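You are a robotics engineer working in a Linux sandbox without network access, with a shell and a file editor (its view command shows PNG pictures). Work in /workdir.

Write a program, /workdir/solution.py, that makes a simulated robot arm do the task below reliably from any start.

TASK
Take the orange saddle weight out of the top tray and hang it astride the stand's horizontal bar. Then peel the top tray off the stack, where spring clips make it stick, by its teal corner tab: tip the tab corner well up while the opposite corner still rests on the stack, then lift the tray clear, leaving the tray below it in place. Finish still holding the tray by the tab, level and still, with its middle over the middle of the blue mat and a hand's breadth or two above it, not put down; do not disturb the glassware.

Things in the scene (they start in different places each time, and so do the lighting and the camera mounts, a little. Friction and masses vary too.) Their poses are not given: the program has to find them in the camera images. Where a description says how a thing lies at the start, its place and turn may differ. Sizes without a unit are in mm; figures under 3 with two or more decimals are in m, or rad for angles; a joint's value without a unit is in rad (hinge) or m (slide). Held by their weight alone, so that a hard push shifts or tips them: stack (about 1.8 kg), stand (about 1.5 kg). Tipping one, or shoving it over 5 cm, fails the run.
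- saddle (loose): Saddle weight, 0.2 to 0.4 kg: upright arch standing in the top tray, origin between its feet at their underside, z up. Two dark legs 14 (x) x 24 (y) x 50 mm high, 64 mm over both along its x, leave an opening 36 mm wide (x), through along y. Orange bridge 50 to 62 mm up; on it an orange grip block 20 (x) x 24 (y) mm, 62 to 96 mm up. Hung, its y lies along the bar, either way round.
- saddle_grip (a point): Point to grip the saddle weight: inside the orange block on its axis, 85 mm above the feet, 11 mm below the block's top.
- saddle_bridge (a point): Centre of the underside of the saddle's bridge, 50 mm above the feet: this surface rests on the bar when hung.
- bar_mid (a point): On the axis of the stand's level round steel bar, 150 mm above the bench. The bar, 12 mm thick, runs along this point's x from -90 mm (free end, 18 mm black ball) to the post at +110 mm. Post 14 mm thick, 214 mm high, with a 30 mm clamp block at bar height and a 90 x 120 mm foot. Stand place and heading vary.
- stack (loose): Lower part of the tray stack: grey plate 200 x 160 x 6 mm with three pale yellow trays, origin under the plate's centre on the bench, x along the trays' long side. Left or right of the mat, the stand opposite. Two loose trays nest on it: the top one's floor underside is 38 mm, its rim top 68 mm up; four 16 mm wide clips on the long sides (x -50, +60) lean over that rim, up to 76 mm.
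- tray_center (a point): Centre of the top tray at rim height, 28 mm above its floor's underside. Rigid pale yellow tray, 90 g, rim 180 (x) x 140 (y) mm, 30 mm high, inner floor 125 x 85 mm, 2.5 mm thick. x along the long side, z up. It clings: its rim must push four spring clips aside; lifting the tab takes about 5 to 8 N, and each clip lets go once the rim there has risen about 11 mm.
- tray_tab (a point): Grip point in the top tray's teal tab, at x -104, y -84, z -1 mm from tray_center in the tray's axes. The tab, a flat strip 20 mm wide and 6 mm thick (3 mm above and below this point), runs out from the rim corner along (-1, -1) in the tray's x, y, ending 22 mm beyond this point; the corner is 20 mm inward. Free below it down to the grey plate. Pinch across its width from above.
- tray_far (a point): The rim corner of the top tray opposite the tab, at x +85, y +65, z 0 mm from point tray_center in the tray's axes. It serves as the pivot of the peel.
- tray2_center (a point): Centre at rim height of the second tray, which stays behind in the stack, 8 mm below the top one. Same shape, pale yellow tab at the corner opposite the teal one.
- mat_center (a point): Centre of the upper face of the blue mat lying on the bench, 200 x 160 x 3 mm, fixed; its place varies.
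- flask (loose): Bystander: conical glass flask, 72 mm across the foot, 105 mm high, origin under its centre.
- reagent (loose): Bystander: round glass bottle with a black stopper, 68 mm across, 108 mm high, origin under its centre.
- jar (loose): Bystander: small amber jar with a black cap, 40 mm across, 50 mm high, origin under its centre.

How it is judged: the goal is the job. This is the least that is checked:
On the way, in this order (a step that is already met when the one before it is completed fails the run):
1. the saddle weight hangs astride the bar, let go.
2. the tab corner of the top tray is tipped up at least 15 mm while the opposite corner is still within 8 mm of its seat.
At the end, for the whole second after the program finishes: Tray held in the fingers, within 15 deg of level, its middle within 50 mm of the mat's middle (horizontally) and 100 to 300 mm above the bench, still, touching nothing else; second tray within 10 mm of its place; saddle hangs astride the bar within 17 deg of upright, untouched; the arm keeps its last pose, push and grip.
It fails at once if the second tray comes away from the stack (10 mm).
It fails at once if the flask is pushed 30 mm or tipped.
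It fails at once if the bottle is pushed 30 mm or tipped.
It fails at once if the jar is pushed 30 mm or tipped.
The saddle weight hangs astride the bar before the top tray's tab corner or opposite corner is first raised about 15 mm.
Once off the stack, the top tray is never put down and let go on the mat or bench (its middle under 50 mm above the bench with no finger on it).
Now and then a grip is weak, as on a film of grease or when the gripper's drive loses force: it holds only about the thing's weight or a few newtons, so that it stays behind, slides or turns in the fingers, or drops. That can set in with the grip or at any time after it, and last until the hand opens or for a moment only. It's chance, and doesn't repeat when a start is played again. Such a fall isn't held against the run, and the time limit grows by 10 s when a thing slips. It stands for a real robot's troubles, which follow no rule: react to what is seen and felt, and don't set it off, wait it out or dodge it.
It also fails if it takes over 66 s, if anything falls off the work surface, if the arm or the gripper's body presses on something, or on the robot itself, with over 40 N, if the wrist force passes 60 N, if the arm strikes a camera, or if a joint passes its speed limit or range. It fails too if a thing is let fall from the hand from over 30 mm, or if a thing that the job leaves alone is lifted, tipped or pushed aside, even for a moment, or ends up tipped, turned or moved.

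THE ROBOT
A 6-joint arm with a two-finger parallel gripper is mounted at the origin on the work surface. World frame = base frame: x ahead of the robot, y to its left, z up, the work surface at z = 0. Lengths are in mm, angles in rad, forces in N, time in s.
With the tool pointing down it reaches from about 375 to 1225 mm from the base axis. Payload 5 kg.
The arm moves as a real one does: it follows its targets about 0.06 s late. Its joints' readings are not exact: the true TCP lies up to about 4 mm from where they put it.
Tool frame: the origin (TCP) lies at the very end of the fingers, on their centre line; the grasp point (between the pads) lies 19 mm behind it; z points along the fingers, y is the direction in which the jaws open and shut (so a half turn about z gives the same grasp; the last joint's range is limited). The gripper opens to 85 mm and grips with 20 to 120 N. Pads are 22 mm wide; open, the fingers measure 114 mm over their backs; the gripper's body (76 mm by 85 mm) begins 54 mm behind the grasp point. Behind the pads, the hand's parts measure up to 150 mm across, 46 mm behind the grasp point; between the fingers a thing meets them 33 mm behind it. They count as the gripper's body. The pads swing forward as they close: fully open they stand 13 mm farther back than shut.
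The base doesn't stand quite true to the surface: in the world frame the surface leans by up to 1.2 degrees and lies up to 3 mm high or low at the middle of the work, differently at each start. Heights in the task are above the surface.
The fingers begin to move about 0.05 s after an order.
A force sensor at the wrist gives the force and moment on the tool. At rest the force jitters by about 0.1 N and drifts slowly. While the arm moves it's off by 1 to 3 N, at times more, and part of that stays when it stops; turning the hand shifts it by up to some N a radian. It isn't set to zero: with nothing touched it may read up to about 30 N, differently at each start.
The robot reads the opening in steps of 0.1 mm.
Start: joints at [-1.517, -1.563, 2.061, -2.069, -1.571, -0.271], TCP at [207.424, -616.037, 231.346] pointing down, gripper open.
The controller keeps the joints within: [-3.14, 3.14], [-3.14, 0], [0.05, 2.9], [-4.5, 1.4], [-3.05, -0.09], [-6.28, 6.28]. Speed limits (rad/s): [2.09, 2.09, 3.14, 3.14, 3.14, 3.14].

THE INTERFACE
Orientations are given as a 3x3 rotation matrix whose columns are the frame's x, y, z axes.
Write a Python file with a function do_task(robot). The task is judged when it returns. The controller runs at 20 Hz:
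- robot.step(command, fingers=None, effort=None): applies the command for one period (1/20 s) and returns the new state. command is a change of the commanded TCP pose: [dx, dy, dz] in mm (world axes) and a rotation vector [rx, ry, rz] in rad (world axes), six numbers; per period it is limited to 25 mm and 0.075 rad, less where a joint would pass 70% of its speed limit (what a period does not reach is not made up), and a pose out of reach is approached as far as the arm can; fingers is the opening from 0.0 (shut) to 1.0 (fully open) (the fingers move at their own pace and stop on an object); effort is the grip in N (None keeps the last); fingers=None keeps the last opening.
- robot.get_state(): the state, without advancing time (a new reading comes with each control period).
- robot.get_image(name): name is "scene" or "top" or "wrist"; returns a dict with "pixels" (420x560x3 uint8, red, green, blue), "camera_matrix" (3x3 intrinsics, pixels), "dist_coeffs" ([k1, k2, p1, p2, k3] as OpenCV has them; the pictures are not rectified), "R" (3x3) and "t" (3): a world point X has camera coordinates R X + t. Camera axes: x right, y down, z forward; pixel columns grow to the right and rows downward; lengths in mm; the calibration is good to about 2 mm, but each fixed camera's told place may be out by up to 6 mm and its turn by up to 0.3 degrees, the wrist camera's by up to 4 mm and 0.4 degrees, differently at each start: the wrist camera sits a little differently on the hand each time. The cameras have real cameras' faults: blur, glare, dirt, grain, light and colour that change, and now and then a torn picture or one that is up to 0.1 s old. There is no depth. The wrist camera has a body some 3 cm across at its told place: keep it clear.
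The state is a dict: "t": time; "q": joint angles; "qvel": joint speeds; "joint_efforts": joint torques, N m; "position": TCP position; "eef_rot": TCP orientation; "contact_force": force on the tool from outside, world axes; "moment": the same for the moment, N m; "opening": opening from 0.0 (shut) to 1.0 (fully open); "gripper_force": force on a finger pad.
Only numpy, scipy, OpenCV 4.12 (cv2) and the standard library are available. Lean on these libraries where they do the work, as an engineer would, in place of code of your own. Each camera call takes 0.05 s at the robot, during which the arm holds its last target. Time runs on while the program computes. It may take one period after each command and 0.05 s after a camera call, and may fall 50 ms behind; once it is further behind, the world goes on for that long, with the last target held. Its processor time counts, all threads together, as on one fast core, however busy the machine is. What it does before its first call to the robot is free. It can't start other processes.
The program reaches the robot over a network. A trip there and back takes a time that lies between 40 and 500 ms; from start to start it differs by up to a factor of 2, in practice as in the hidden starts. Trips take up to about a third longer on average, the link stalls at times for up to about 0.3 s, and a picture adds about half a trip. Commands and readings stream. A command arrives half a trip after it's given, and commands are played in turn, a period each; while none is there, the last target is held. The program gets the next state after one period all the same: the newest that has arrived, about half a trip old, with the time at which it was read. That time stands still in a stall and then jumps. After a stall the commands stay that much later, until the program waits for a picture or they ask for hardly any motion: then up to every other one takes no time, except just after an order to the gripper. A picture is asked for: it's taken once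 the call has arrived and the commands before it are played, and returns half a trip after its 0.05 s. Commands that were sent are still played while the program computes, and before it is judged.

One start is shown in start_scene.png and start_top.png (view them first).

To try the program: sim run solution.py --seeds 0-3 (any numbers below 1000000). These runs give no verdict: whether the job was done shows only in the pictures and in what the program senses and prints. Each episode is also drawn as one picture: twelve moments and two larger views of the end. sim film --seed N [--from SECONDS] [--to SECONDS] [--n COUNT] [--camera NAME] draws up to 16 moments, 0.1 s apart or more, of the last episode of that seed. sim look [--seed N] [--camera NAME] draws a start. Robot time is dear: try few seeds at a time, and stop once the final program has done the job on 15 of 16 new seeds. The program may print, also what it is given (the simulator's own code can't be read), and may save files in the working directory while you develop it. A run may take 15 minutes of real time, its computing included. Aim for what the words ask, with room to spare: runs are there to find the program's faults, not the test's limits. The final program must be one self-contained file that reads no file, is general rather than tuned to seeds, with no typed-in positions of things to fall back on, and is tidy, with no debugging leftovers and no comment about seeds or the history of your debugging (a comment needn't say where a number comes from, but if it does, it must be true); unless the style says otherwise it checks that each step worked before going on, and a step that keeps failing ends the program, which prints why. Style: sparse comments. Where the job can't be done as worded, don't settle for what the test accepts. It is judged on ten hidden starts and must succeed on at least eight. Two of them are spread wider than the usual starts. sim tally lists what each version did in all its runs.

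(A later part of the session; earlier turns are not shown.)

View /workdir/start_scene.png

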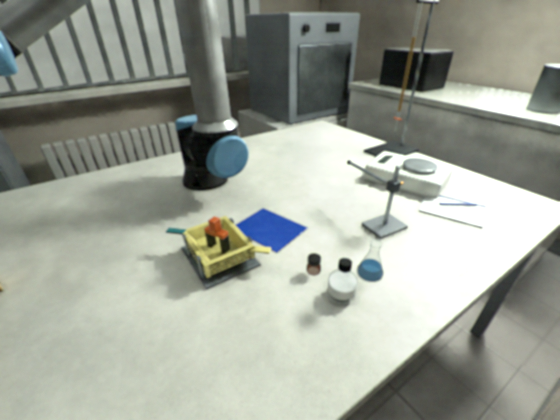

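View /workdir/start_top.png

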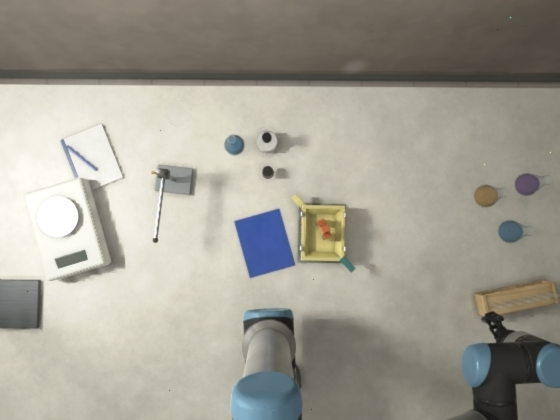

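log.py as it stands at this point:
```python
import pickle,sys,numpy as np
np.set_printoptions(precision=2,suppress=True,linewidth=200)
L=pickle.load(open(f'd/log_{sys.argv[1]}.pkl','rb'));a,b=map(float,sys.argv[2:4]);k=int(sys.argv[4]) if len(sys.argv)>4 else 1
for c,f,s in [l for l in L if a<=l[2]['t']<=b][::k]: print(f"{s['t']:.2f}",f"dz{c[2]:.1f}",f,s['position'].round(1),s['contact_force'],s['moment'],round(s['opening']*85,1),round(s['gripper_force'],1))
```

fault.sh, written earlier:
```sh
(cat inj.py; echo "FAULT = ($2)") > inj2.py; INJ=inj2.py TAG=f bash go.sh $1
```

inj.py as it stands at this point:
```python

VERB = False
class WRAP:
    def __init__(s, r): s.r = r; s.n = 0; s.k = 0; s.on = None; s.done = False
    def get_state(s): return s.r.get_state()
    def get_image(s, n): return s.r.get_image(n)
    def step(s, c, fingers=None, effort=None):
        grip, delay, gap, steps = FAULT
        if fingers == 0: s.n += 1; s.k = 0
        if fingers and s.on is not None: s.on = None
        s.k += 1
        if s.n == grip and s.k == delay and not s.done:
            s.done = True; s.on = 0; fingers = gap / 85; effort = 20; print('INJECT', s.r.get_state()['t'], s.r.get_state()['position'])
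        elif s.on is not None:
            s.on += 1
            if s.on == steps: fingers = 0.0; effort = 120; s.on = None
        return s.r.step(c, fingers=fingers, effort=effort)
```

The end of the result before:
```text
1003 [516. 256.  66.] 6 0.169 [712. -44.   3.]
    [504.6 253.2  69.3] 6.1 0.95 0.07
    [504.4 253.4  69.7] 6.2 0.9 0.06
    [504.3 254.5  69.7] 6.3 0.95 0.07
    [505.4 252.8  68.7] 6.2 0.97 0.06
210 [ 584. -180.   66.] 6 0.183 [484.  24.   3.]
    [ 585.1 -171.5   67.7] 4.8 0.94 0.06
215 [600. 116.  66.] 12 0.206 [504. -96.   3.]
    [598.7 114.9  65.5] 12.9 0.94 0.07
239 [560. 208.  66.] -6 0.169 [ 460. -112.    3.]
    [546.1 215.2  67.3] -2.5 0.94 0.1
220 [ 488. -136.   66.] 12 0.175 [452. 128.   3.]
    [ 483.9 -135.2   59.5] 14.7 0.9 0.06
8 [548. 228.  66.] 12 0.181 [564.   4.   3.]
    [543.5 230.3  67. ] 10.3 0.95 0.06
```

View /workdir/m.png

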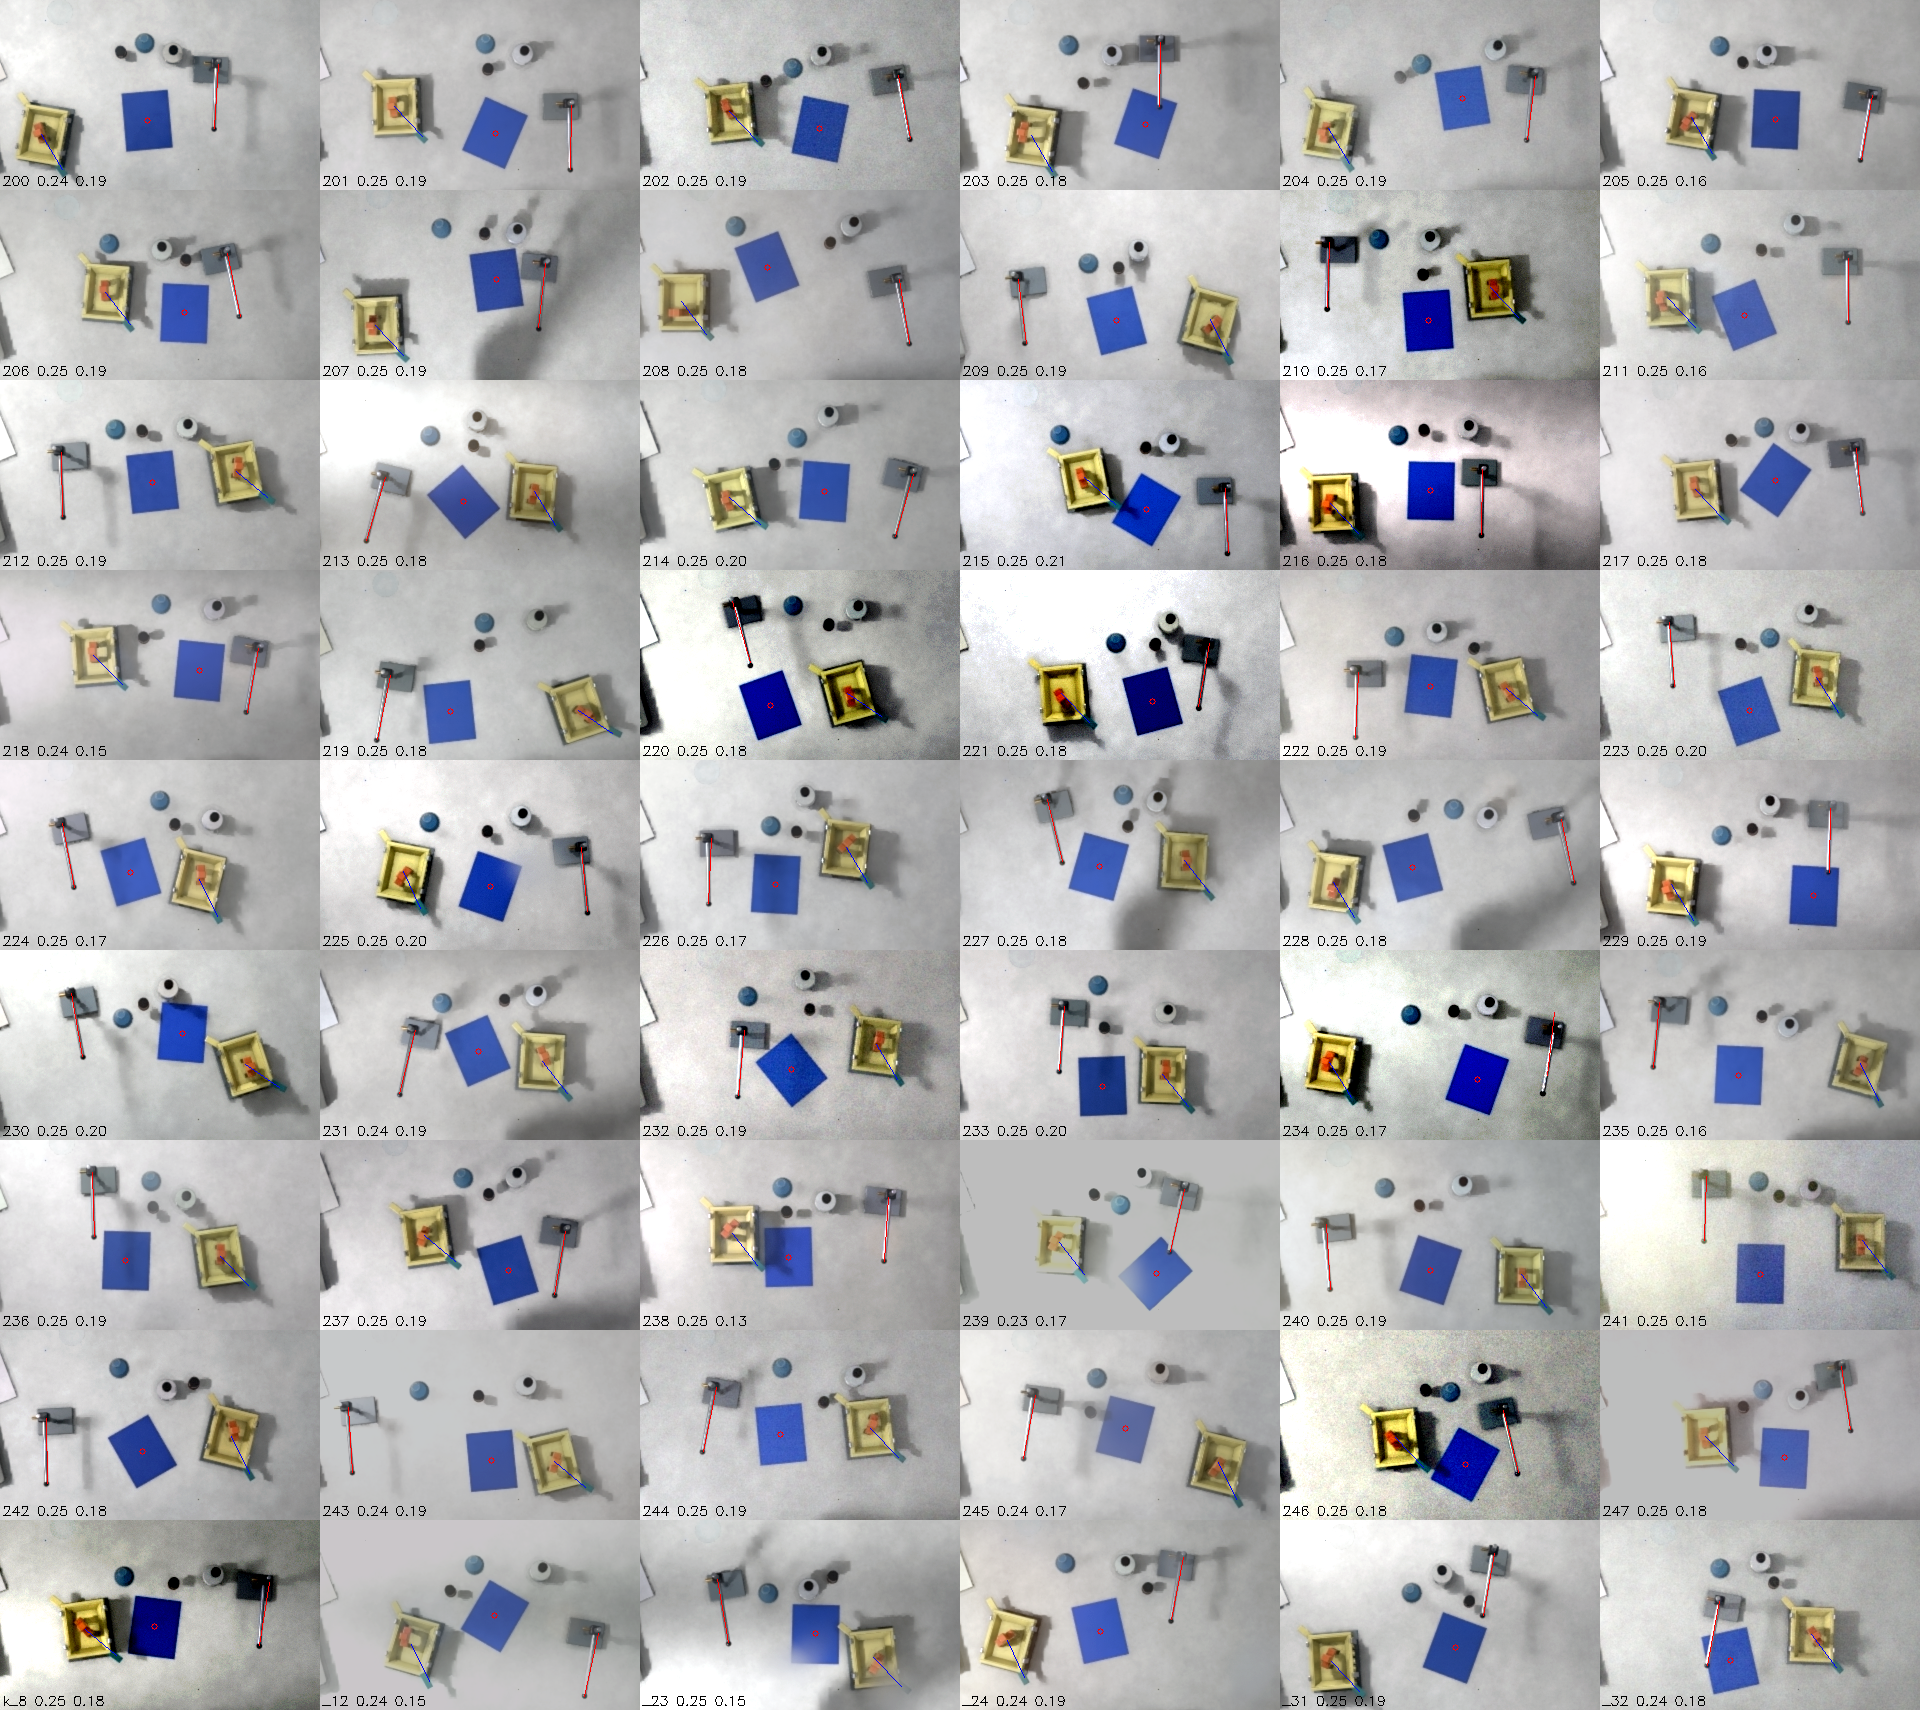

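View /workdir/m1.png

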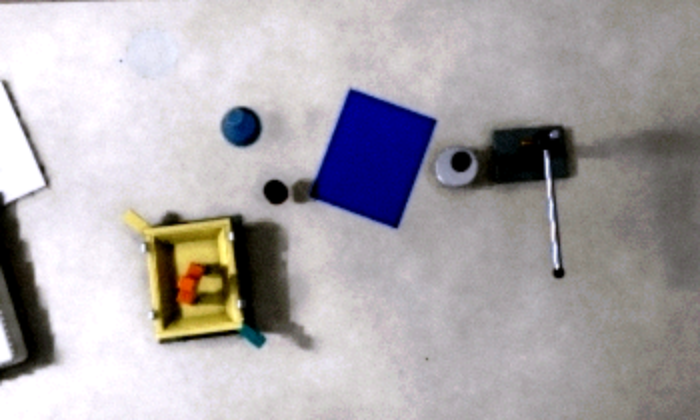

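```bash
cd /workdir; sed -i 's/^VERB = False/VERB = True/' inj.py; (bash fault.sh 1007 "2,11,21,9999"; bash fault.sh 1003 "2,36,21,9999"; bash fault.sh 246 "2,62,19.75,9999") | grep -v "fit dark\|fit orange"; sim film --seed 246 --from 25 --to 38 --n 12
```

```text
seed 1007: ran (43.88 s, 0.66 s of it while the program computed)
  peaks (forces smoothed over 0.04 s; joint_speed as a share of its limit): {'wrist_N': 7.51, 'joint_speed': 0.55}
  printed:
          fit yellow 1 [ 603.2 -173.7   68.5] [  0.3  -0.7 -10.2] 0.95
          fit yellow 1 [ 486.1 -238.    65.9] [  0.3  -0.7 -10.2] 0.96
          fit yellow 1 [ 486.1 -238.    65.9] [  0.3  -0.7 -10.2] 0.96
          fit yellow 1 [ 603.2 -173.7   68.5] [  0.3  -0.7 -10.2] 0.95
     11.8 s  saddle: the grip is weak
    INJECT 15.1333 [ 592.08871018 -168.41247177  111.74179101]
     15.3 s  saddle: the grip is weak
     27.4 s  the saddle hangs on the bar, 1.7 deg from upright
          fit yellow 1 [ 602.7 -173.5   67.8] [  0.4  -0.8 -10.2] 0.9
     32.1 s  tray: the grip gave way while tipping
          fit yellow 1 [ 485.  -237.8   65.1] [  0.5  -0.3 -10.5] 0.88
          fit yellow 1 [ 603.9 -173.5   68.6] [  0.3  -0.7 -10.1] 0.96
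          fit yellow 1 [ 603.7 -173.5   69. ] [  0.2  -1.4 -10.1] 0.94
          fit yellow 1 [ 603.5 -173.4   68. ] [  0.4  -0.9 -10.2] 0.9
          fit yellow 1 [ 489.9 -234.9  118.1] [ -8.8   8.  -10.5] 0.9
     39.1 s  tab corner up 52 mm, opposite corner +1 mm
          fit yellow 1 [ 489.9 -234.6  163.3] [ -8.5   9.6 -10.4] 0.92
          fit yellow 1 [405.5 -30.  164.6] [  0.5   0.4 -11.3] 0.91
     42.6 s  holding the tray 165 mm above the mat, 0.7 deg from level
seed 1007 drawn, picture: /workdir/pics/film_34_1007.png
1 run
seed 1003: ran (35.7 s, 0.88 s of it while the program computed)
  peaks (forces smoothed over 0.04 s; joint_speed as a share of its limit): {'wrist_N': 5.82, 'joint_speed': 0.37}
  printed:
          fit yellow 1 [506.6 255.4  70.6] [ 0.6 -0.3  6.3] 0.95
          fit yellow 1 [412.5 160.5  68. ] [ 0.6 -0.4  6.3] 0.95
          fit yellow 1 [412.5 160.5  68. ] [ 0.6 -0.4  6.3] 0.95
          fit yellow 1 [506.6 255.4  70.6] [ 0.6 -0.3  6.3] 0.95
     17.1 s  the saddle hangs on the bar, 1.7 deg from upright
          fit yellow 1 [506.2 256.4  70.5] [ 0.9 -0.4  6.4] 0.92
    INJECT 22.9417 [411.98697093 160.96987523  84.16823323]
     23.1 s  tray: the grip gave way while tipping
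          fit yellow 1 [415.6 165.6  95.4] [-1.1  7.7  2.8] 0.65
          fit yellow 1 [415.6 165.6  95.4] [-1.1  7.7  2.8] 0.65
          fit yellow 1 [411.8 160.7  80.6] [-3.9 -1.4  5.1] 0.93
          fit yellow 1 [413.1 161.5  82.8] [-5.3 -3.8  5.8] 0.84
          fit yellow 1 [412.  160.6  80.8] [-4.2 -1.6  5.2] 0.89
          fit yellow 1 [414.7 166.2 103.9] [-28.7  28.2   2.8] 0.33
          fit yellow 1 [414.1 163.6  97.9] [-17.    5.9   5.8] 0.32
          fit yellow 1 [417.4 168.4 107.8] [-30.9  36.7   1.9] 0.43
          fit yellow 1 [415.9 165.   97.5] [-34.6  41.5   2.8] 0.53
          fit yellow 1 [419.6 169.1 107. ] [-38.8  38.9   4.1] 0.45
          fit yellow 1 [415.9 165.9  98.1] [-41.4  36.6   4.9] 0.51
          fit yellow 1 [420.6 169.9 108.8] [-37.7  40.7   3.5] 0.44
          fit yellow 1 [416.7 166.2  99.3] [-38.3  40.1   3.7] 0.46
          fit yellow 1 [410.2 159.2 110.7] [-53.8  44.7   8. ] 0.01
          fit yellow 1 [416.9 166.4  99.6] [-38.7  39.9   3.8] 0.48
          fit yellow 1 [413.7 163.3 110.4] [-59.2  52.5   6. ] 0.02
          fit yellow 1 [412.4 161.2 101.3] [-58.9  52.6   5.9] 0.04
          fit yellow 1 [413.1 161.  111. ] [-67.5  58.7   6.2] 0.03
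          fit yellow 1 [409.7 157.  102.8] [-68.8  57.7   8.1] 0.04
          fit yellow 1 [415.  161.6 110.7] [-72.9  64.7   5.3] 0.03
          fit yellow 1 [413.3 162.6 101.7] [-73.5  65.4   5.6] 0.02
          fit yellow 1 [508.5 255.   71.2] [ 0.6 -0.3  5.3] 0.55
          fit yellow 1 [506.8 254.   80.1] [-4.8 -4.1  5.5] 0.9
          fit yellow 1 [506.9 254.6  80.7] [-4.8 -4.   5.6] 0.95
          fit yellow 1 [410.3 165.  119.6] [-12.8   4.3   5.2] 0.9
     30.4 s  tab corner up 52 mm, opposite corner -9 mm
          fit yellow 1 [409.6 164.2 163.4] [-13.9   4.9   5.4] 0.89
          fit yellow 1 [ 615.3 -136.   167.1] [0.5 1.1 4.6] 0.9
     34.4 s  holding the tray 165 mm above the mat, 1.2 deg from level
seed 1003 drawn, picture: /workdir/pics/film_35_1003.png
1 run
seed 246: ran (38.91 s, 0.67 s of it while the program computed)
  peaks (forces smoothed over 0.04 s; joint_speed as a share of its limit): {'wrist_N': 9.77, 'joint_speed': 0.59}
  printed:
          fit yellow 1 [544.7 161.5  67.2] [ 0.2 -0.2  8.1] 0.94
          fit yellow 1 [453.6  63.7  65.6] [ 0.2 -0.2  8.1] 0.94
          fit yellow 1 [453.6  63.7  65.6] [ 0.2 -0.2  8.1] 0.94
          fit yellow 1 [544.7 161.5  67.2] [ 0.2 -0.2  8.1] 0.94
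     18.2 s  the saddle hangs on the bar, 1.0 deg from upright
          fit yellow 1 [543.7 162.2  67.4] [ 0.3 -0.2  8.2] 0.88
     22.2 s  tray: the grip gave way while tipping
          fit yellow 1 [453.2  63.8  66.6] [-3.1 -5.7  9.4] 0.8
          fit yellow 1 [545.8 161.6  67.2] [ 0.2 -0.2  7.8] 0.94
          fit yellow 1 [545.7 161.5  67.3] [ 0.1 -0.6  7.8] 0.92
    INJECT 24.925 [527.29551594 138.46067132 202.10449279]
          fit yellow 1 [545.1 162.   67.4] [ 0.3 -0.2  7.7] 0.88
     27.2 s  tray: the fingers met an obstacle
          fit yellow 1 [453.7  63.6  94.2] [-8.1 -4.5  9.4] 0.82
          fit yellow 1 [547.2 161.3  67.8] [ 0.2 -0.2  7.5] 0.6
          fit yellow 1 [546.1 160.3  75.4] [-5.  -2.6  7.7] 0.91
          fit yellow 1 [545.4 160.7  76. ] [-5.  -2.4  7.8] 0.94
          fit yellow 1 [453.7  68.2 117.6] [-14.5   1.8   8.5] 0.82
     34.0 s  tab corner up 52 mm, opposite corner -1 mm
          fit yellow 1 [453.4  67.6 162. ] [-16.    1.5   8.9] 0.82
          fit yellow 1 [ 381.9 -169.5  210.9] [1.4 2.  8. ] 0.89
     37.6 s  holding the tray 208 mm above the mat, 2.4 deg from level
seed 246 drawn, picture: /workdir/pics/film_36_246.png
1 run
picture: /workdir/pics/part_10_246.png
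```

```bash
cd /workdir; python3 log.py 1007f 11.2 12.1; echo; python3 log.py 1007f 31.4 32.5; echo; python3 log.py 246f 21.5 22.6; echo;  python3 log.py 215 9.7 10.7
```

```text
11.23 dz0.0 0.0 [ 592.5 -168.1  111.2] [11.16  4.78  4.6 ] [ 0.16  0.16 -0.55] 50.0 0.0
11.28 dz0.0 None [ 592.5 -168.2  111.2] [11.14  4.56  4.43] [ 0.15  0.16 -0.55] 49.5 0.0
11.33 dz0.0 None [ 592.6 -168.2  111.3] [11.21  4.87  4.53] [ 0.16  0.15 -0.55] 43.0 0.0
11.38 dz0.0 None [ 592.6 -168.2  111.3] [11.01  4.83  4.43] [ 0.16  0.15 -0.56] 35.6 0.0
11.43 dz0.0 None [ 592.6 -168.2  111.3] [11.2   4.8   4.62] [ 0.16  0.15 -0.54] 28.1 0.0
11.48 dz0.0 None [ 592.6 -168.2  111.3] [11.09  4.88  4.56] [ 0.15  0.16 -0.56] 20.6 0.0
11.53 dz0.0 None [ 592.9 -168.3  111.7] [10.57  5.17  8.3 ] [ 0.31  0.12 -0.54] 18.2 97.6
11.58 dz0.0 None [ 592.8 -168.3  111.6] [10.89  5.4   8.56] [ 0.27  0.09 -0.54] 18.2 97.6
11.63 dz0.0 None [ 592.8 -168.3  111.6] [10.74  5.29  8.62] [ 0.27  0.07 -0.55] 18.2 97.6
11.68 dz0.0 None [ 592.8 -168.3  111.6] [11.68  5.21  7.75] [ 0.23 -0.16 -0.55] 18.2 97.6
11.73 dz0.9 None [ 592.8 -168.3  111.6] [11.15  5.16  8.07] [ 0.21 -0.05 -0.54] 18.2 97.6
11.78 dz2.6 None [ 592.7 -168.2  111.6] [11.32  5.08  2.53] [ 0.14  0.01 -0.57] 19.4 27.7
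11.83 dz0.0 None [ 592.4 -168.1  112.4] [11.53  5.34  1.37] [ 0.17 -0.01 -0.56] 19.5 20.6
11.88 dz0.0 None [ 592.4 -168.1  114.1] [10.71  4.53  3.81] [ 0.16  0.26 -0.55] 19.5 19.4
11.93 dz0.0 None [ 592.5 -168.2  114.7] [11.02  5.19  3.14] [ 0.16  0.22 -0.56] 19.5 19.0
11.98 dz0.0 None [ 592.5 -168.2  114.8] [10.9   4.9   3.62] [ 0.12  0.17 -0.55] 19.5 19.1

31.43 dz0.0 None [ 485.8 -237.7   48.4] [10.42  3.79  3.87] [ 0.26 -0.   -0.56] 50.0 0.0
31.48 dz0.0 None [ 485.7 -237.6   47.6] [10.79  3.76  4.11] [ 0.26 -0.01 -0.57] 50.0 0.0
31.52 dz0.0 0.0 [ 485.8 -237.6   47.5] [10.99  3.68  4.52] [ 0.24 -0.02 -0.56] 50.0 0.0
31.57 dz0.0 None [ 485.8 -237.7   47.5] [10.86  3.7   4.57] [ 0.25 -0.02 -0.56] 49.5 0.0
31.62 dz0.0 None [ 485.8 -237.7   47.6] [11.02  3.73  4.38] [ 0.24 -0.03 -0.57] 43.0 0.0
31.68 dz0.0 None [ 485.8 -237.7   47.6] [10.84  3.69  4.51] [ 0.24 -0.02 -0.56] 35.6 0.0
31.73 dz0.0 None [ 485.8 -237.7   47.6] [10.89  3.81  4.55] [ 0.24 -0.01 -0.56] 28.1 0.0
31.77 dz0.0 None [ 485.8 -237.7   47.6] [11.08  3.72  4.37] [ 0.18 -0.07 -0.56] 20.6 0.2
31.82 dz0.0 None [ 485.9 -237.8   47.7] [9.88 4.64 9.81] [ 0.5   0.25 -0.54] 16.9 117.2
31.88 dz0.0 None [ 486.  -237.9   47.8] [10.02  4.56  9.65] [ 0.49  0.26 -0.53] 16.8 117.1
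31.93 dz0.0 None [ 486.  -237.8   47.8] [9.67 4.56 9.33] [ 0.5   0.28 -0.53] 16.8 117.1
31.98 dz0.0 None [ 486.  -237.8   47.8] [9.7  4.54 9.45] [ 0.49  0.26 -0.52] 16.8 117.1
32.02 dz0.3 None [ 486.  -237.8   47.8] [9.84 4.54 9.36] [ 0.5   0.27 -0.52] 16.8 117.1
32.08 dz0.8 None [ 485.9 -237.8   47.8] [10.96  3.66  4.42] [ 0.22 -0.05 -0.58] 18.4 48.1
32.12 dz0.0 None [ 485.8 -237.7   47.9] [10.55  3.79  3.83] [ 0.24 -0.03 -0.57] 18.9 37.0
32.17 dz0.0 None [ 485.7 -237.8   48.6] [10.82  3.84  4.54] [ 0.25 -0.02 -0.56] 19.0 34.3
32.23 dz0.0 None [ 485.8 -237.8   48.8] [10.68  3.82  4.28] [ 0.24 -0.02 -0.56] 19.0 34.0
32.27 dz0.0 None [ 485.8 -237.8   48.8] [10.82  4.05  4.46] [ 0.24 -0.05 -0.57] 19.0 34.0
32.44 dz0.4 None [ 485.8 -237.8   48.7] [10.98  3.86  4.13] [ 0.27 -0.06 -0.57] 19.0 34.0
32.49 dz0.4 None [ 485.9 -237.8   48.8] [10.61  3.52  3.96] [ 0.22  0.01 -0.57] 19.0 34.0

21.54 dz-0.7 None [452.8  64.4  51.3] [-10.03  -3.29  -0.05] [ 0.05 -0.15 -0.14] 50.0 0.0
21.59 dz0.0 None [452.7  64.4  49.5] [-9.78 -3.18 -0.55] [ 0.05 -0.15 -0.13] 50.0 0.0
21.64 dz0.0 None [452.6  64.4  48.7] [-9.55 -2.76 -0.22] [ 0.04 -0.15 -0.14] 50.0 0.0
21.69 dz0.0 0.0 [452.6  64.4  48.5] [-9.31 -2.87  0.08] [ 0.05 -0.15 -0.13] 50.0 0.0
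21.74 dz0.0 None [452.7  64.4  48.6] [-9.24 -2.92  0.19] [ 0.05 -0.15 -0.14] 49.5 0.0
21.79 dz0.0 None [452.7  64.4  48.6] [-9.38 -2.92 -0.01] [ 0.05 -0.17 -0.13] 43.0 0.0
21.84 dz0.0 None [452.8  64.4  48.7] [-9.45 -3.12  0.03] [ 0.05 -0.15 -0.12] 35.6 0.0
21.89 dz0.0 None [452.8  64.4  48.7] [-9.39 -3.17  0.02] [ 0.05 -0.15 -0.12] 28.1 0.0
21.94 dz0.0 None [452.8  64.4  48.7] [-9.58 -3.07  0.09] [ 0.05 -0.15 -0.13] 20.6 0.0
21.99 dz0.0 None [452.9  64.3  48.8] [-10.2   -3.08   5.47] [ 0.11  0.11 -0.09] 16.9 117.2
22.04 dz0.0 None [453.   64.3  48.9] [-9.89 -2.9   4.9 ] [ 0.09 -0.01 -0.11] 16.8 117.2
22.09 dz0.0 None [453.   64.3  48.9] [-10.04  -2.84   4.79] [ 0.1  -0.02 -0.11] 16.7 117.2
22.14 dz0.0 None [453.   64.3  48.9] [-9.38 -2.97  4.25] [ 0.11 -0.15 -0.12] 16.7 117.2
22.19 dz0.3 None [453.1  64.3  48.9] [-9.44 -3.08  4.48] [ 0.12 -0.12 -0.11] 16.7 117.2
22.24 dz0.8 None [452.9  64.3  48.8] [-9.29 -3.25 -0.41] [ 0.06 -0.16 -0.15] 19.3 20.1
22.29 dz0.0 None [452.7  64.4  49.1] [-9.45 -3.33 -0.36] [ 0.04 -0.16 -0.14] 19.7 6.7
22.34 dz0.0 None [452.7  64.3  49.6] [-9.16 -3.32  0.3 ] [ 0.04 -0.16 -0.15] 19.7 5.6
22.39 dz0.0 None [452.8  64.3  49.8] [-9.32 -3.    0.04] [ 0.03 -0.16 -0.14] 19.7 5.4
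22.44 dz0.0 None [452.7  64.3  49.8] [-9.3  -3.13 -0.31] [ 0.07 -0.19 -0.14] 19.7 5.4

9.71 dz0.0 None [600.3 120.3 109.3] [-2.24 -4.97  3.3 ] [-0.07 -0.03 -0.07] 45.3 0.0
9.75 dz0.0 None [600.3 120.3 109.4] [-2.28 -5.03  3.22] [-0.06 -0.03 -0.06] 39.3 0.0
9.81 dz0.0 None [600.3 120.3 109.4] [-2.29 -5.04  3.29] [-0.06 -0.01 -0.06] 30.6 0.0
9.86 dz0.0 None [600.3 120.3 109.4] [-2.39 -4.88  3.07] [-0.07 -0.03 -0.06] 23.1 0.0
9.91 dz0.0 None [600.5 120.3 109.6] [-2.   -4.59  9.69] [-0.14  0.33 -0.08] 18.3 97.9
9.95 dz0.0 None [600.6 120.3 109.7] [-3.11 -4.86  7.89] [-0.1   0.41 -0.07] 18.3 97.7
10.00 dz0.0 None [600.6 120.3 109.7] [-3.03 -4.89  7.82] [-0.11  0.4  -0.09] 18.3 97.7
10.06 dz0.0 None [600.6 120.3 109.7] [-2.83 -4.85  7.51] [-0.1   0.38 -0.08] 18.3 97.7
10.10 dz0.9 None [600.6 120.3 109.7] [-2.82 -4.86  7.6 ] [-0.11  0.38 -0.07] 18.3 97.7
10.15 dz2.6 None [600.5 120.3 109.7] [-2.67 -4.88  6.88] [-0.1   0.32 -0.08] 18.3 97.7
10.21 dz4.3 None [600.3 120.3 110.1] [-2.5  -4.98 -0.51] [-0.07 -0.03 -0.06] 18.2 97.6
10.25 dz4.5 None [600.  120.4 111.5] [-2.52 -5.23 -0.3 ] [-0.04 -0.03 -0.06] 18.2 97.6
10.30 dz4.3 None [599.9 120.4 114.7] [-2.57 -4.71 -0.03] [-0.06  0.   -0.06] 18.2 97.7
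10.36 dz2.6 None [600.1 120.4 119.9] [-2.3  -4.42  1.22] [-0.06 -0.01 -0.06] 19.3 36.6
10.40 dz0.0 None [600.2 120.4 123.6] [-2.36 -4.71  1.96] [-0.07  0.02 -0.06] 19.4 31.5
10.46 dz0.0 None [600.5 120.4 127.6] [-2.35 -4.57  2.74] [-0.06  0.01 -0.06] 19.4 29.9
10.51 dz0.0 None [600.7 120.4 128.7] [-2.09 -5.01  1.76] [-0.07 -0.05 -0.06] 19.4 29.8
10.55 dz0.0 None [600.6 120.4 128.7] [-2.   -4.93  0.91] [-0.06 -0.01 -0.07] 19.4 29.8
```

```bash
cd /workdir; cat vis.py coarse.py task.py > solution.py; md5sum solution.py; sim run solution.py --seeds 2000-2007
```

```text
0059f18bb0232a30d32462a16a9a7245  solution.py
seed 2000: ran (34.88 s, 0.59 s of it while the program computed)
  peaks (forces smoothed over 0.04 s; joint_speed as a share of its limit): {'wrist_N': 6.75, 'joint_speed': 0.61}
  printed:
     11.4 s  saddle: the grip is weak
     22.8 s  the saddle hangs on the bar, 0.7 deg from upright
     29.7 s  tab corner up 54 mm, opposite corner -1 mm
     33.6 s  holding the tray 164 mm above the mat, 1.9 deg from level
seed 2001: ran (31.97 s, 0.62 s of it while the program computed)
  peaks (forces smoothed over 0.04 s; joint_speed as a share of its limit): {'wrist_N': 9.69, 'joint_speed': 0.58}
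  printed:
     19.8 s  the saddle hangs on the bar, 0.9 deg from upright
     26.7 s  tab corner up 53 mm, opposite corner -1 mm
     30.6 s  holding the tray 165 mm above the mat, 0.1 deg from level
seed 2002: ran (36.58 s, 0.65 s of it while the program computed)
  peaks (forces smoothed over 0.04 s; joint_speed as a share of its limit): {'wrist_N': 7.71, 'joint_speed': 0.61}
  printed:
     11.9 s  saddle: the grip is weak
     23.7 s  the saddle hangs on the bar, 0.9 deg from upright
     31.1 s  tab corner up 53 mm, opposite corner -1 mm
     35.2 s  holding the tray 165 mm above the mat, 1.9 deg from level
seed 2003: ran (33.25 s, 0.62 s of it while the program computed)
  peaks (forces smoothed over 0.04 s; joint_speed as a share of its limit): {'wrist_N': 8.15, 'joint_speed': 0.57}
  printed:
     20.5 s  the saddle hangs on the bar, 1.6 deg from upright
     27.9 s  tab corner up 53 mm, opposite corner +1 mm
     31.9 s  holding the tray 164 mm above the mat, 0.4 deg from level
seed 2004: ran (32.4 s, 0.62 s of it while the program computed)
  peaks (forces smoothed over 0.04 s; joint_speed as a share of its limit): {'wrist_N': 5.75, 'joint_speed': 0.58}
  printed:
     20.5 s  the saddle hangs on the bar, 1.0 deg from upright
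     27.5 s  tab corner up 53 mm, opposite corner +0 mm
     31.1 s  holding the tray 164 mm above the mat, 0.5 deg from level
seed 2005: ran (29.1 s, 0.65 s of it while the program computed)
  peaks (forces smoothed over 0.04 s; joint_speed as a share of its limit): {'wrist_N': 6.03, 'joint_speed': 0.58}
  printed:
     17.7 s  the saddle hangs on the bar, 3.6 deg from upright
     23.9 s  tab corner up 49 mm, opposite corner +6 mm
     27.8 s  holding the tray 165 mm above the mat, 1.9 deg from level
seed 2006: ran (30.71 s, 0.64 s of it while the program computed)
  peaks (forces smoothed over 0.04 s; joint_speed as a share of its limit): {'wrist_N': 5.7, 'joint_speed': 0.39}
  printed:
     18.9 s  the saddle hangs on the bar, 1.6 deg from upright
     25.7 s  tab corner up 50 mm, opposite corner +2 mm
     29.4 s  holding the tray 165 mm above the mat, 1.3 deg from level
seed 2007: ran (34.11 s, 0.67 s of it while the program computed)
  peaks (forces smoothed over 0.04 s; joint_speed as a share of its limit): {'wrist_N': 8.29, 'joint_speed': 0.64}
  printed:
     20.9 s  the saddle hangs on the bar, 1.6 deg from upright
     28.6 s  tab corner up 53 mm, opposite corner +1 mm
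     32.8 s  holding the tray 165 mm above the mat, 1.0 deg from level
seed 2000 drawn, picture: /workdir/pics/film_44_2000.png
seed 2001 drawn, picture: /workdir/pics/film_44_2001.png
seed 2002 drawn, picture: /workdir/pics/film_44_2002.png
seed 2003 drawn, picture: /workdir/pics/film_44_2003.png
seed 2004 drawn, picture: /workdir/pics/film_44_2004.png
seed 2005 drawn, picture: /workdir/pics/film_44_2005.png
seed 2006 drawn, picture: /workdir/pics/film_44_2006.png
seed 2007 drawn, picture: /workdir/pics/film_44_2007.png
8 run
```

```bash
cd /workdir; sim run solution.py --seeds 2008-2015; sim film --seed 2005 --from 21.8 --to 25.2 --n 8
```

```text
seed 2008: ran (32.93 s, 0.72 s of it while the program computed)
  peaks (forces smoothed over 0.04 s; joint_speed as a share of its limit): {'wrist_N': 7.42, 'joint_speed': 0.52}
  printed:
     20.1 s  the saddle hangs on the bar, 1.1 deg from upright
     27.6 s  tab corner up 53 mm, opposite corner -1 mm
     31.6 s  holding the tray 166 mm above the mat, 0.6 deg from level
seed 2009: ran (29.62 s, 0.66 s of it while the program computed)
  peaks (forces smoothed over 0.04 s; joint_speed as a share of its limit): {'wrist_N': 9.05, 'joint_speed': 0.42}
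  printed:
     17.7 s  the saddle hangs on the bar, 1.1 deg from upright
     24.4 s  tab corner up 51 mm, opposite corner -1 mm
     28.3 s  holding the tray 166 mm above the mat, 1.2 deg from level
seed 2010: ran (29.61 s, 0.65 s of it while the program computed)
  peaks (forces smoothed over 0.04 s; joint_speed as a share of its limit): {'wrist_N': 5.68, 'joint_speed': 0.4}
  printed:
     17.9 s  the saddle hangs on the bar, 2.1 deg from upright
     24.7 s  tab corner up 51 mm, opposite corner +4 mm
     28.3 s  holding the tray 166 mm above the mat, 3.2 deg from level
seed 2011: ran (32.08 s, 0.72 s of it while the program computed)
  peaks (forces smoothed over 0.04 s; joint_speed as a share of its limit): {'wrist_N': 6.29, 'joint_speed': 0.41}
  printed:
     19.8 s  the saddle hangs on the bar, 1.1 deg from upright
     27.1 s  tab corner up 52 mm, opposite corner -1 mm
     30.8 s  holding the tray 165 mm above the mat, 2.0 deg from level
seed 2012: ran (30.22 s, 0.62 s of it while the program computed)
  peaks (forces smoothed over 0.04 s; joint_speed as a share of its limit): {'wrist_N': 6.06, 'joint_speed': 0.41}
  printed:
     18.4 s  the saddle hangs on the bar, 1.0 deg from upright
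     25.1 s  tab corner up 51 mm, opposite corner -0 mm
     28.9 s  holding the tray 163 mm above the mat, 1.3 deg from level
seed 2013: ran (32.19 s, 0.65 s of it while the program computed)
  peaks (forces smoothed over 0.04 s; joint_speed as a share of its limit): {'wrist_N': 5.94, 'joint_speed': 0.47}
  printed:
     19.9 s  the saddle hangs on the bar, 0.4 deg from upright
     27.2 s  tab corner up 52 mm, opposite corner +0 mm
     30.9 s  holding the tray 164 mm above the mat, 1.3 deg from level
seed 2014: ran (33.12 s, 0.69 s of it while the program computed)
  peaks (forces smoothed over 0.04 s; joint_speed as a share of its limit): {'wrist_N': 5.52, 'joint_speed': 0.59}
  printed:
     11.0 s  saddle: the grip is weak
     22.0 s  the saddle hangs on the bar, 1.7 deg from upright
     28.3 s  tab corner up 51 mm, opposite corner +3 mm
     31.8 s  holding the tray 164 mm above the mat, 0.3 deg from level
seed 2015: ran (33.07 s, 0.68 s of it while the program computed)
  peaks (forces smoothed over 0.04 s; joint_speed as a share of its limit): {'wrist_N': 6.47, 'joint_speed': 0.59}
  printed:
     20.4 s  the saddle hangs on the bar, 0.7 deg from upright
     27.8 s  tab corner up 53 mm, opposite corner -1 mm
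     31.7 s  holding the tray 165 mm above the mat, 0.2 deg from level
seed 2008 drawn, picture: /workdir/pics/film_52_2008.png
seed 2009 drawn, picture: /workdir/pics/film_52_2009.png
seed 2010 drawn, picture: /workdir/pics/film_52_2010.png
seed 2011 drawn, picture: /workdir/pics/film_52_2011.png
seed 2012 drawn, picture: /workdir/pics/film_52_2012.png
seed 2013 drawn, picture: /workdir/pics/film_52_2013.png
seed 2014 drawn, picture: /workdir/pics/film_52_2014.png
seed 2015 drawn, picture: /workdir/pics/film_52_2015.png
8 run
picture: /workdir/pics/part_11_2005.png
```

```bash
cd /workdir; python3 - <<'E'
import cv2,glob,numpy as np
o=[]
for s in range(2000,2016):
    im=cv2.imread(glob.glob(f'pics/film_*_{s}.png')[0])
    a=cv2.resize(im[450:675,900:1200][10:170,40:260],(330,240),interpolation=cv2.INTER_CUBIC)
    b=im[675:,600:][120:360,120:450]
    c=np.hstack([a,b]).astype(float);c=np.clip(c*170/np.median(c),0,255).astype('uint8');cv2.putText(c,str(s),(4,232),0,.6,(0,0,255),2);o.append(c)
o+=[o[0]*0]*2
cv2.imwrite('m.png',np.vstack([np.hstack(o[i:i+3]) for i in range(0,18,3)]))
E
sim tally | tail -20; md5sum solution.py; awk 'length>120' solution.py; grep -n "#" solution.py | grep -v -- "-----"; wc -l solution.py
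```

View /workdir/m.png

View /workdir/pics/part_11_2005.png

```text
versions 1-6: 15 runs
version 7, dev.py: 1 runs, on seeds 6; peak wrist force 5 N, highest fall 100 mm, largest shift of a thing to be left alone 0 mm
version 8, dev.py: 1 runs, on seeds 3; peak wrist force 7 N, highest fall 104 mm, largest shift of a thing to be left alone 0 mm
version 9, dev.py: 1 runs, on seeds 7; peak wrist force 96 N, highest fall 0 mm, largest shift of a thing to be left alone 5 mm
version 10, dev.py: 1 runs, on seeds 7; peak wrist force 6 N, highest fall 1 mm, largest shift of a thing to be left alone 1 mm
version 11, dev.py: 1 runs, on seeds 5; peak wrist force 10 N, highest fall 0 mm, largest shift of a thing to be left alone 0 mm
version 12, dev.py: 4 runs, on seeds 210,215,220,239; peak wrist force 7 N, highest fall 0 mm, largest shift of a thing to be left alone 0 mm
version 13, solution.py: 8 runs, on seeds 1000-1007; peak wrist force 8 N, highest fall 0 mm, largest shift of a thing to be left alone 0 mm
version 14, dev.py: 1 runs, on seeds 1003; peak wrist force 2 N, highest fall 0 mm, largest shift of a thing to be left alone 0 mm
version 15, dev.py: 1 runs, on seeds 1007; peak wrist force 8 N, highest fall 0 mm, largest shift of a thing to be left alone 0 mm
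version 16, dev.py: 1 runs, on seeds 1003; peak wrist force 6 N, highest fall 1 mm, largest shift of a thing to be left alone 0 mm
version 17, dev.py: 1 runs, on seeds 246; peak wrist force 10 N, highest fall 1 mm, largest shift of a thing to be left alone 0 mm
version 18, solution.py as it stands: 16 runs, on seeds 2000-2015; peak wrist force 10 N, highest fall 0 mm, largest shift of a thing to be left alone 0 mm
0059f18bb0232a30d32462a16a9a7245  solution.py
90:# A model is a list of convex solids, each with the colour of its outline (None: it only hides others).
131:        # The mat is made to count as bright, so that the bar stands out over it too.
569:            # The controller may have cut a command short.
597:        self.seat = None  # the top tray as it lies on the stack
598:        self.held = None  # the gripped thing, in the tool frame
599:        self.rest = None  # where the gripped saddle can be set down
814:        # The glassware stands beyond the mat, so the way bends towards the base.
1014:        # It dangles: its far corner is stood in the tray below and the tab is lowered on an arc about it.
1030 solution.py
```

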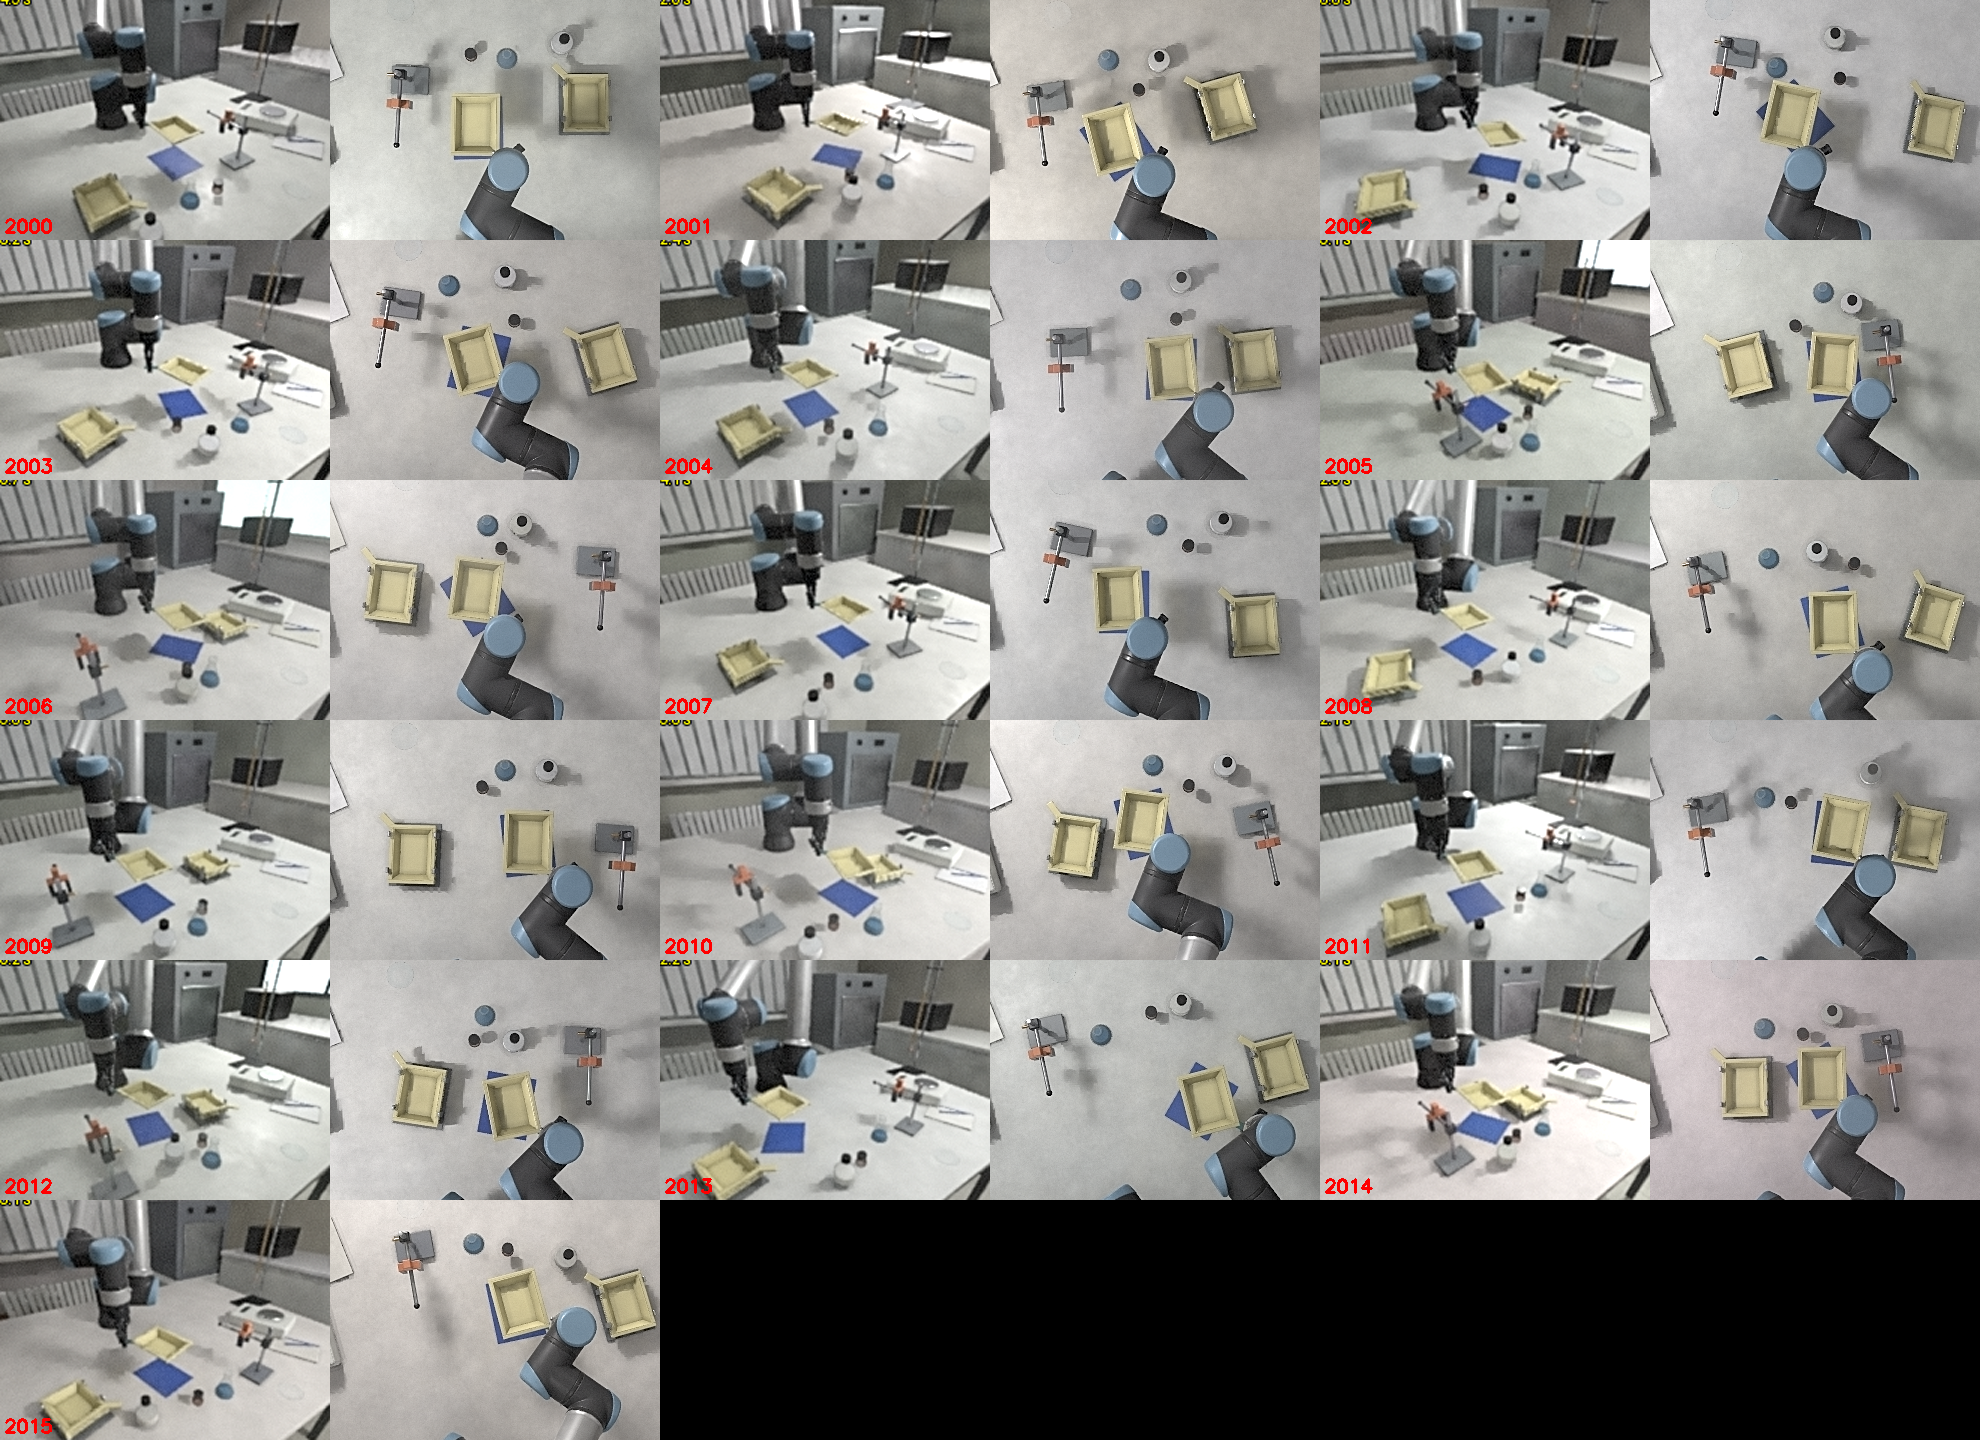

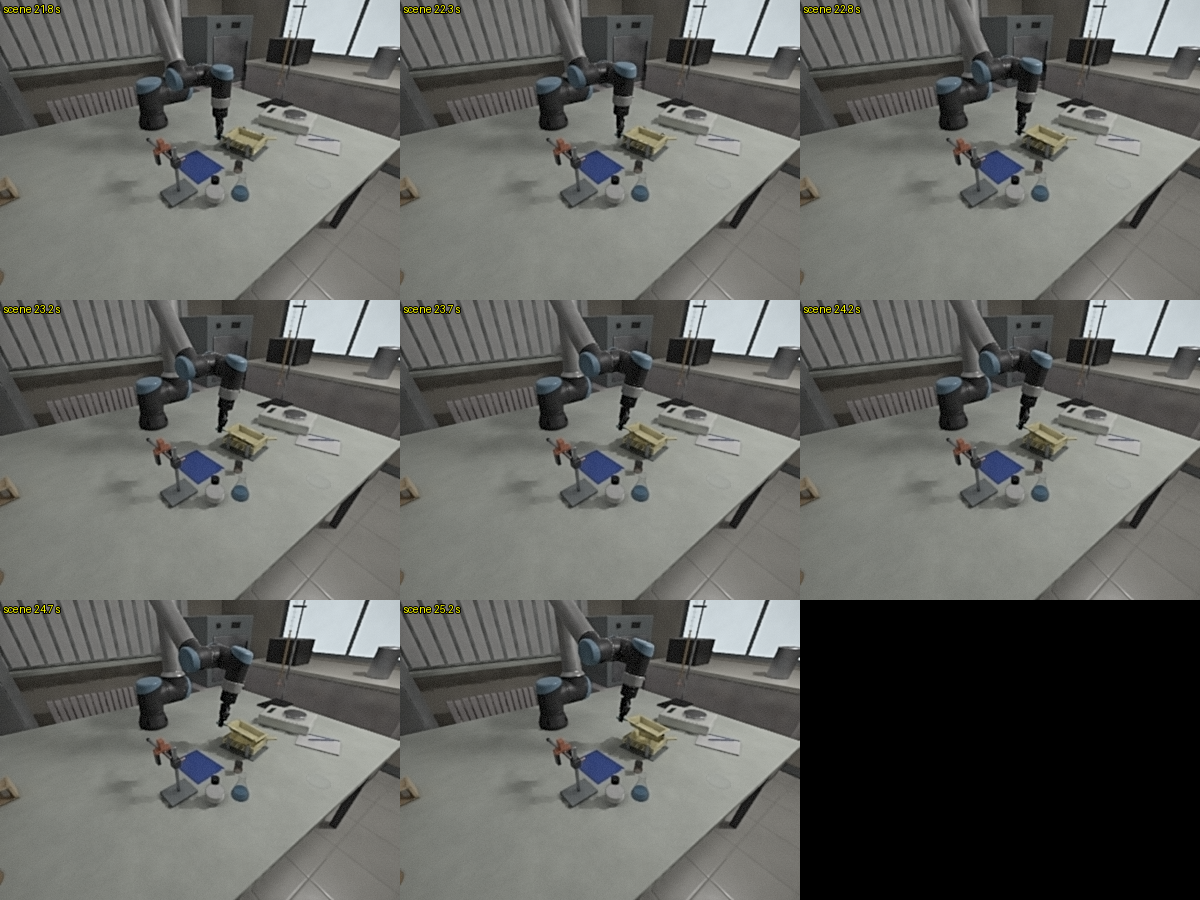

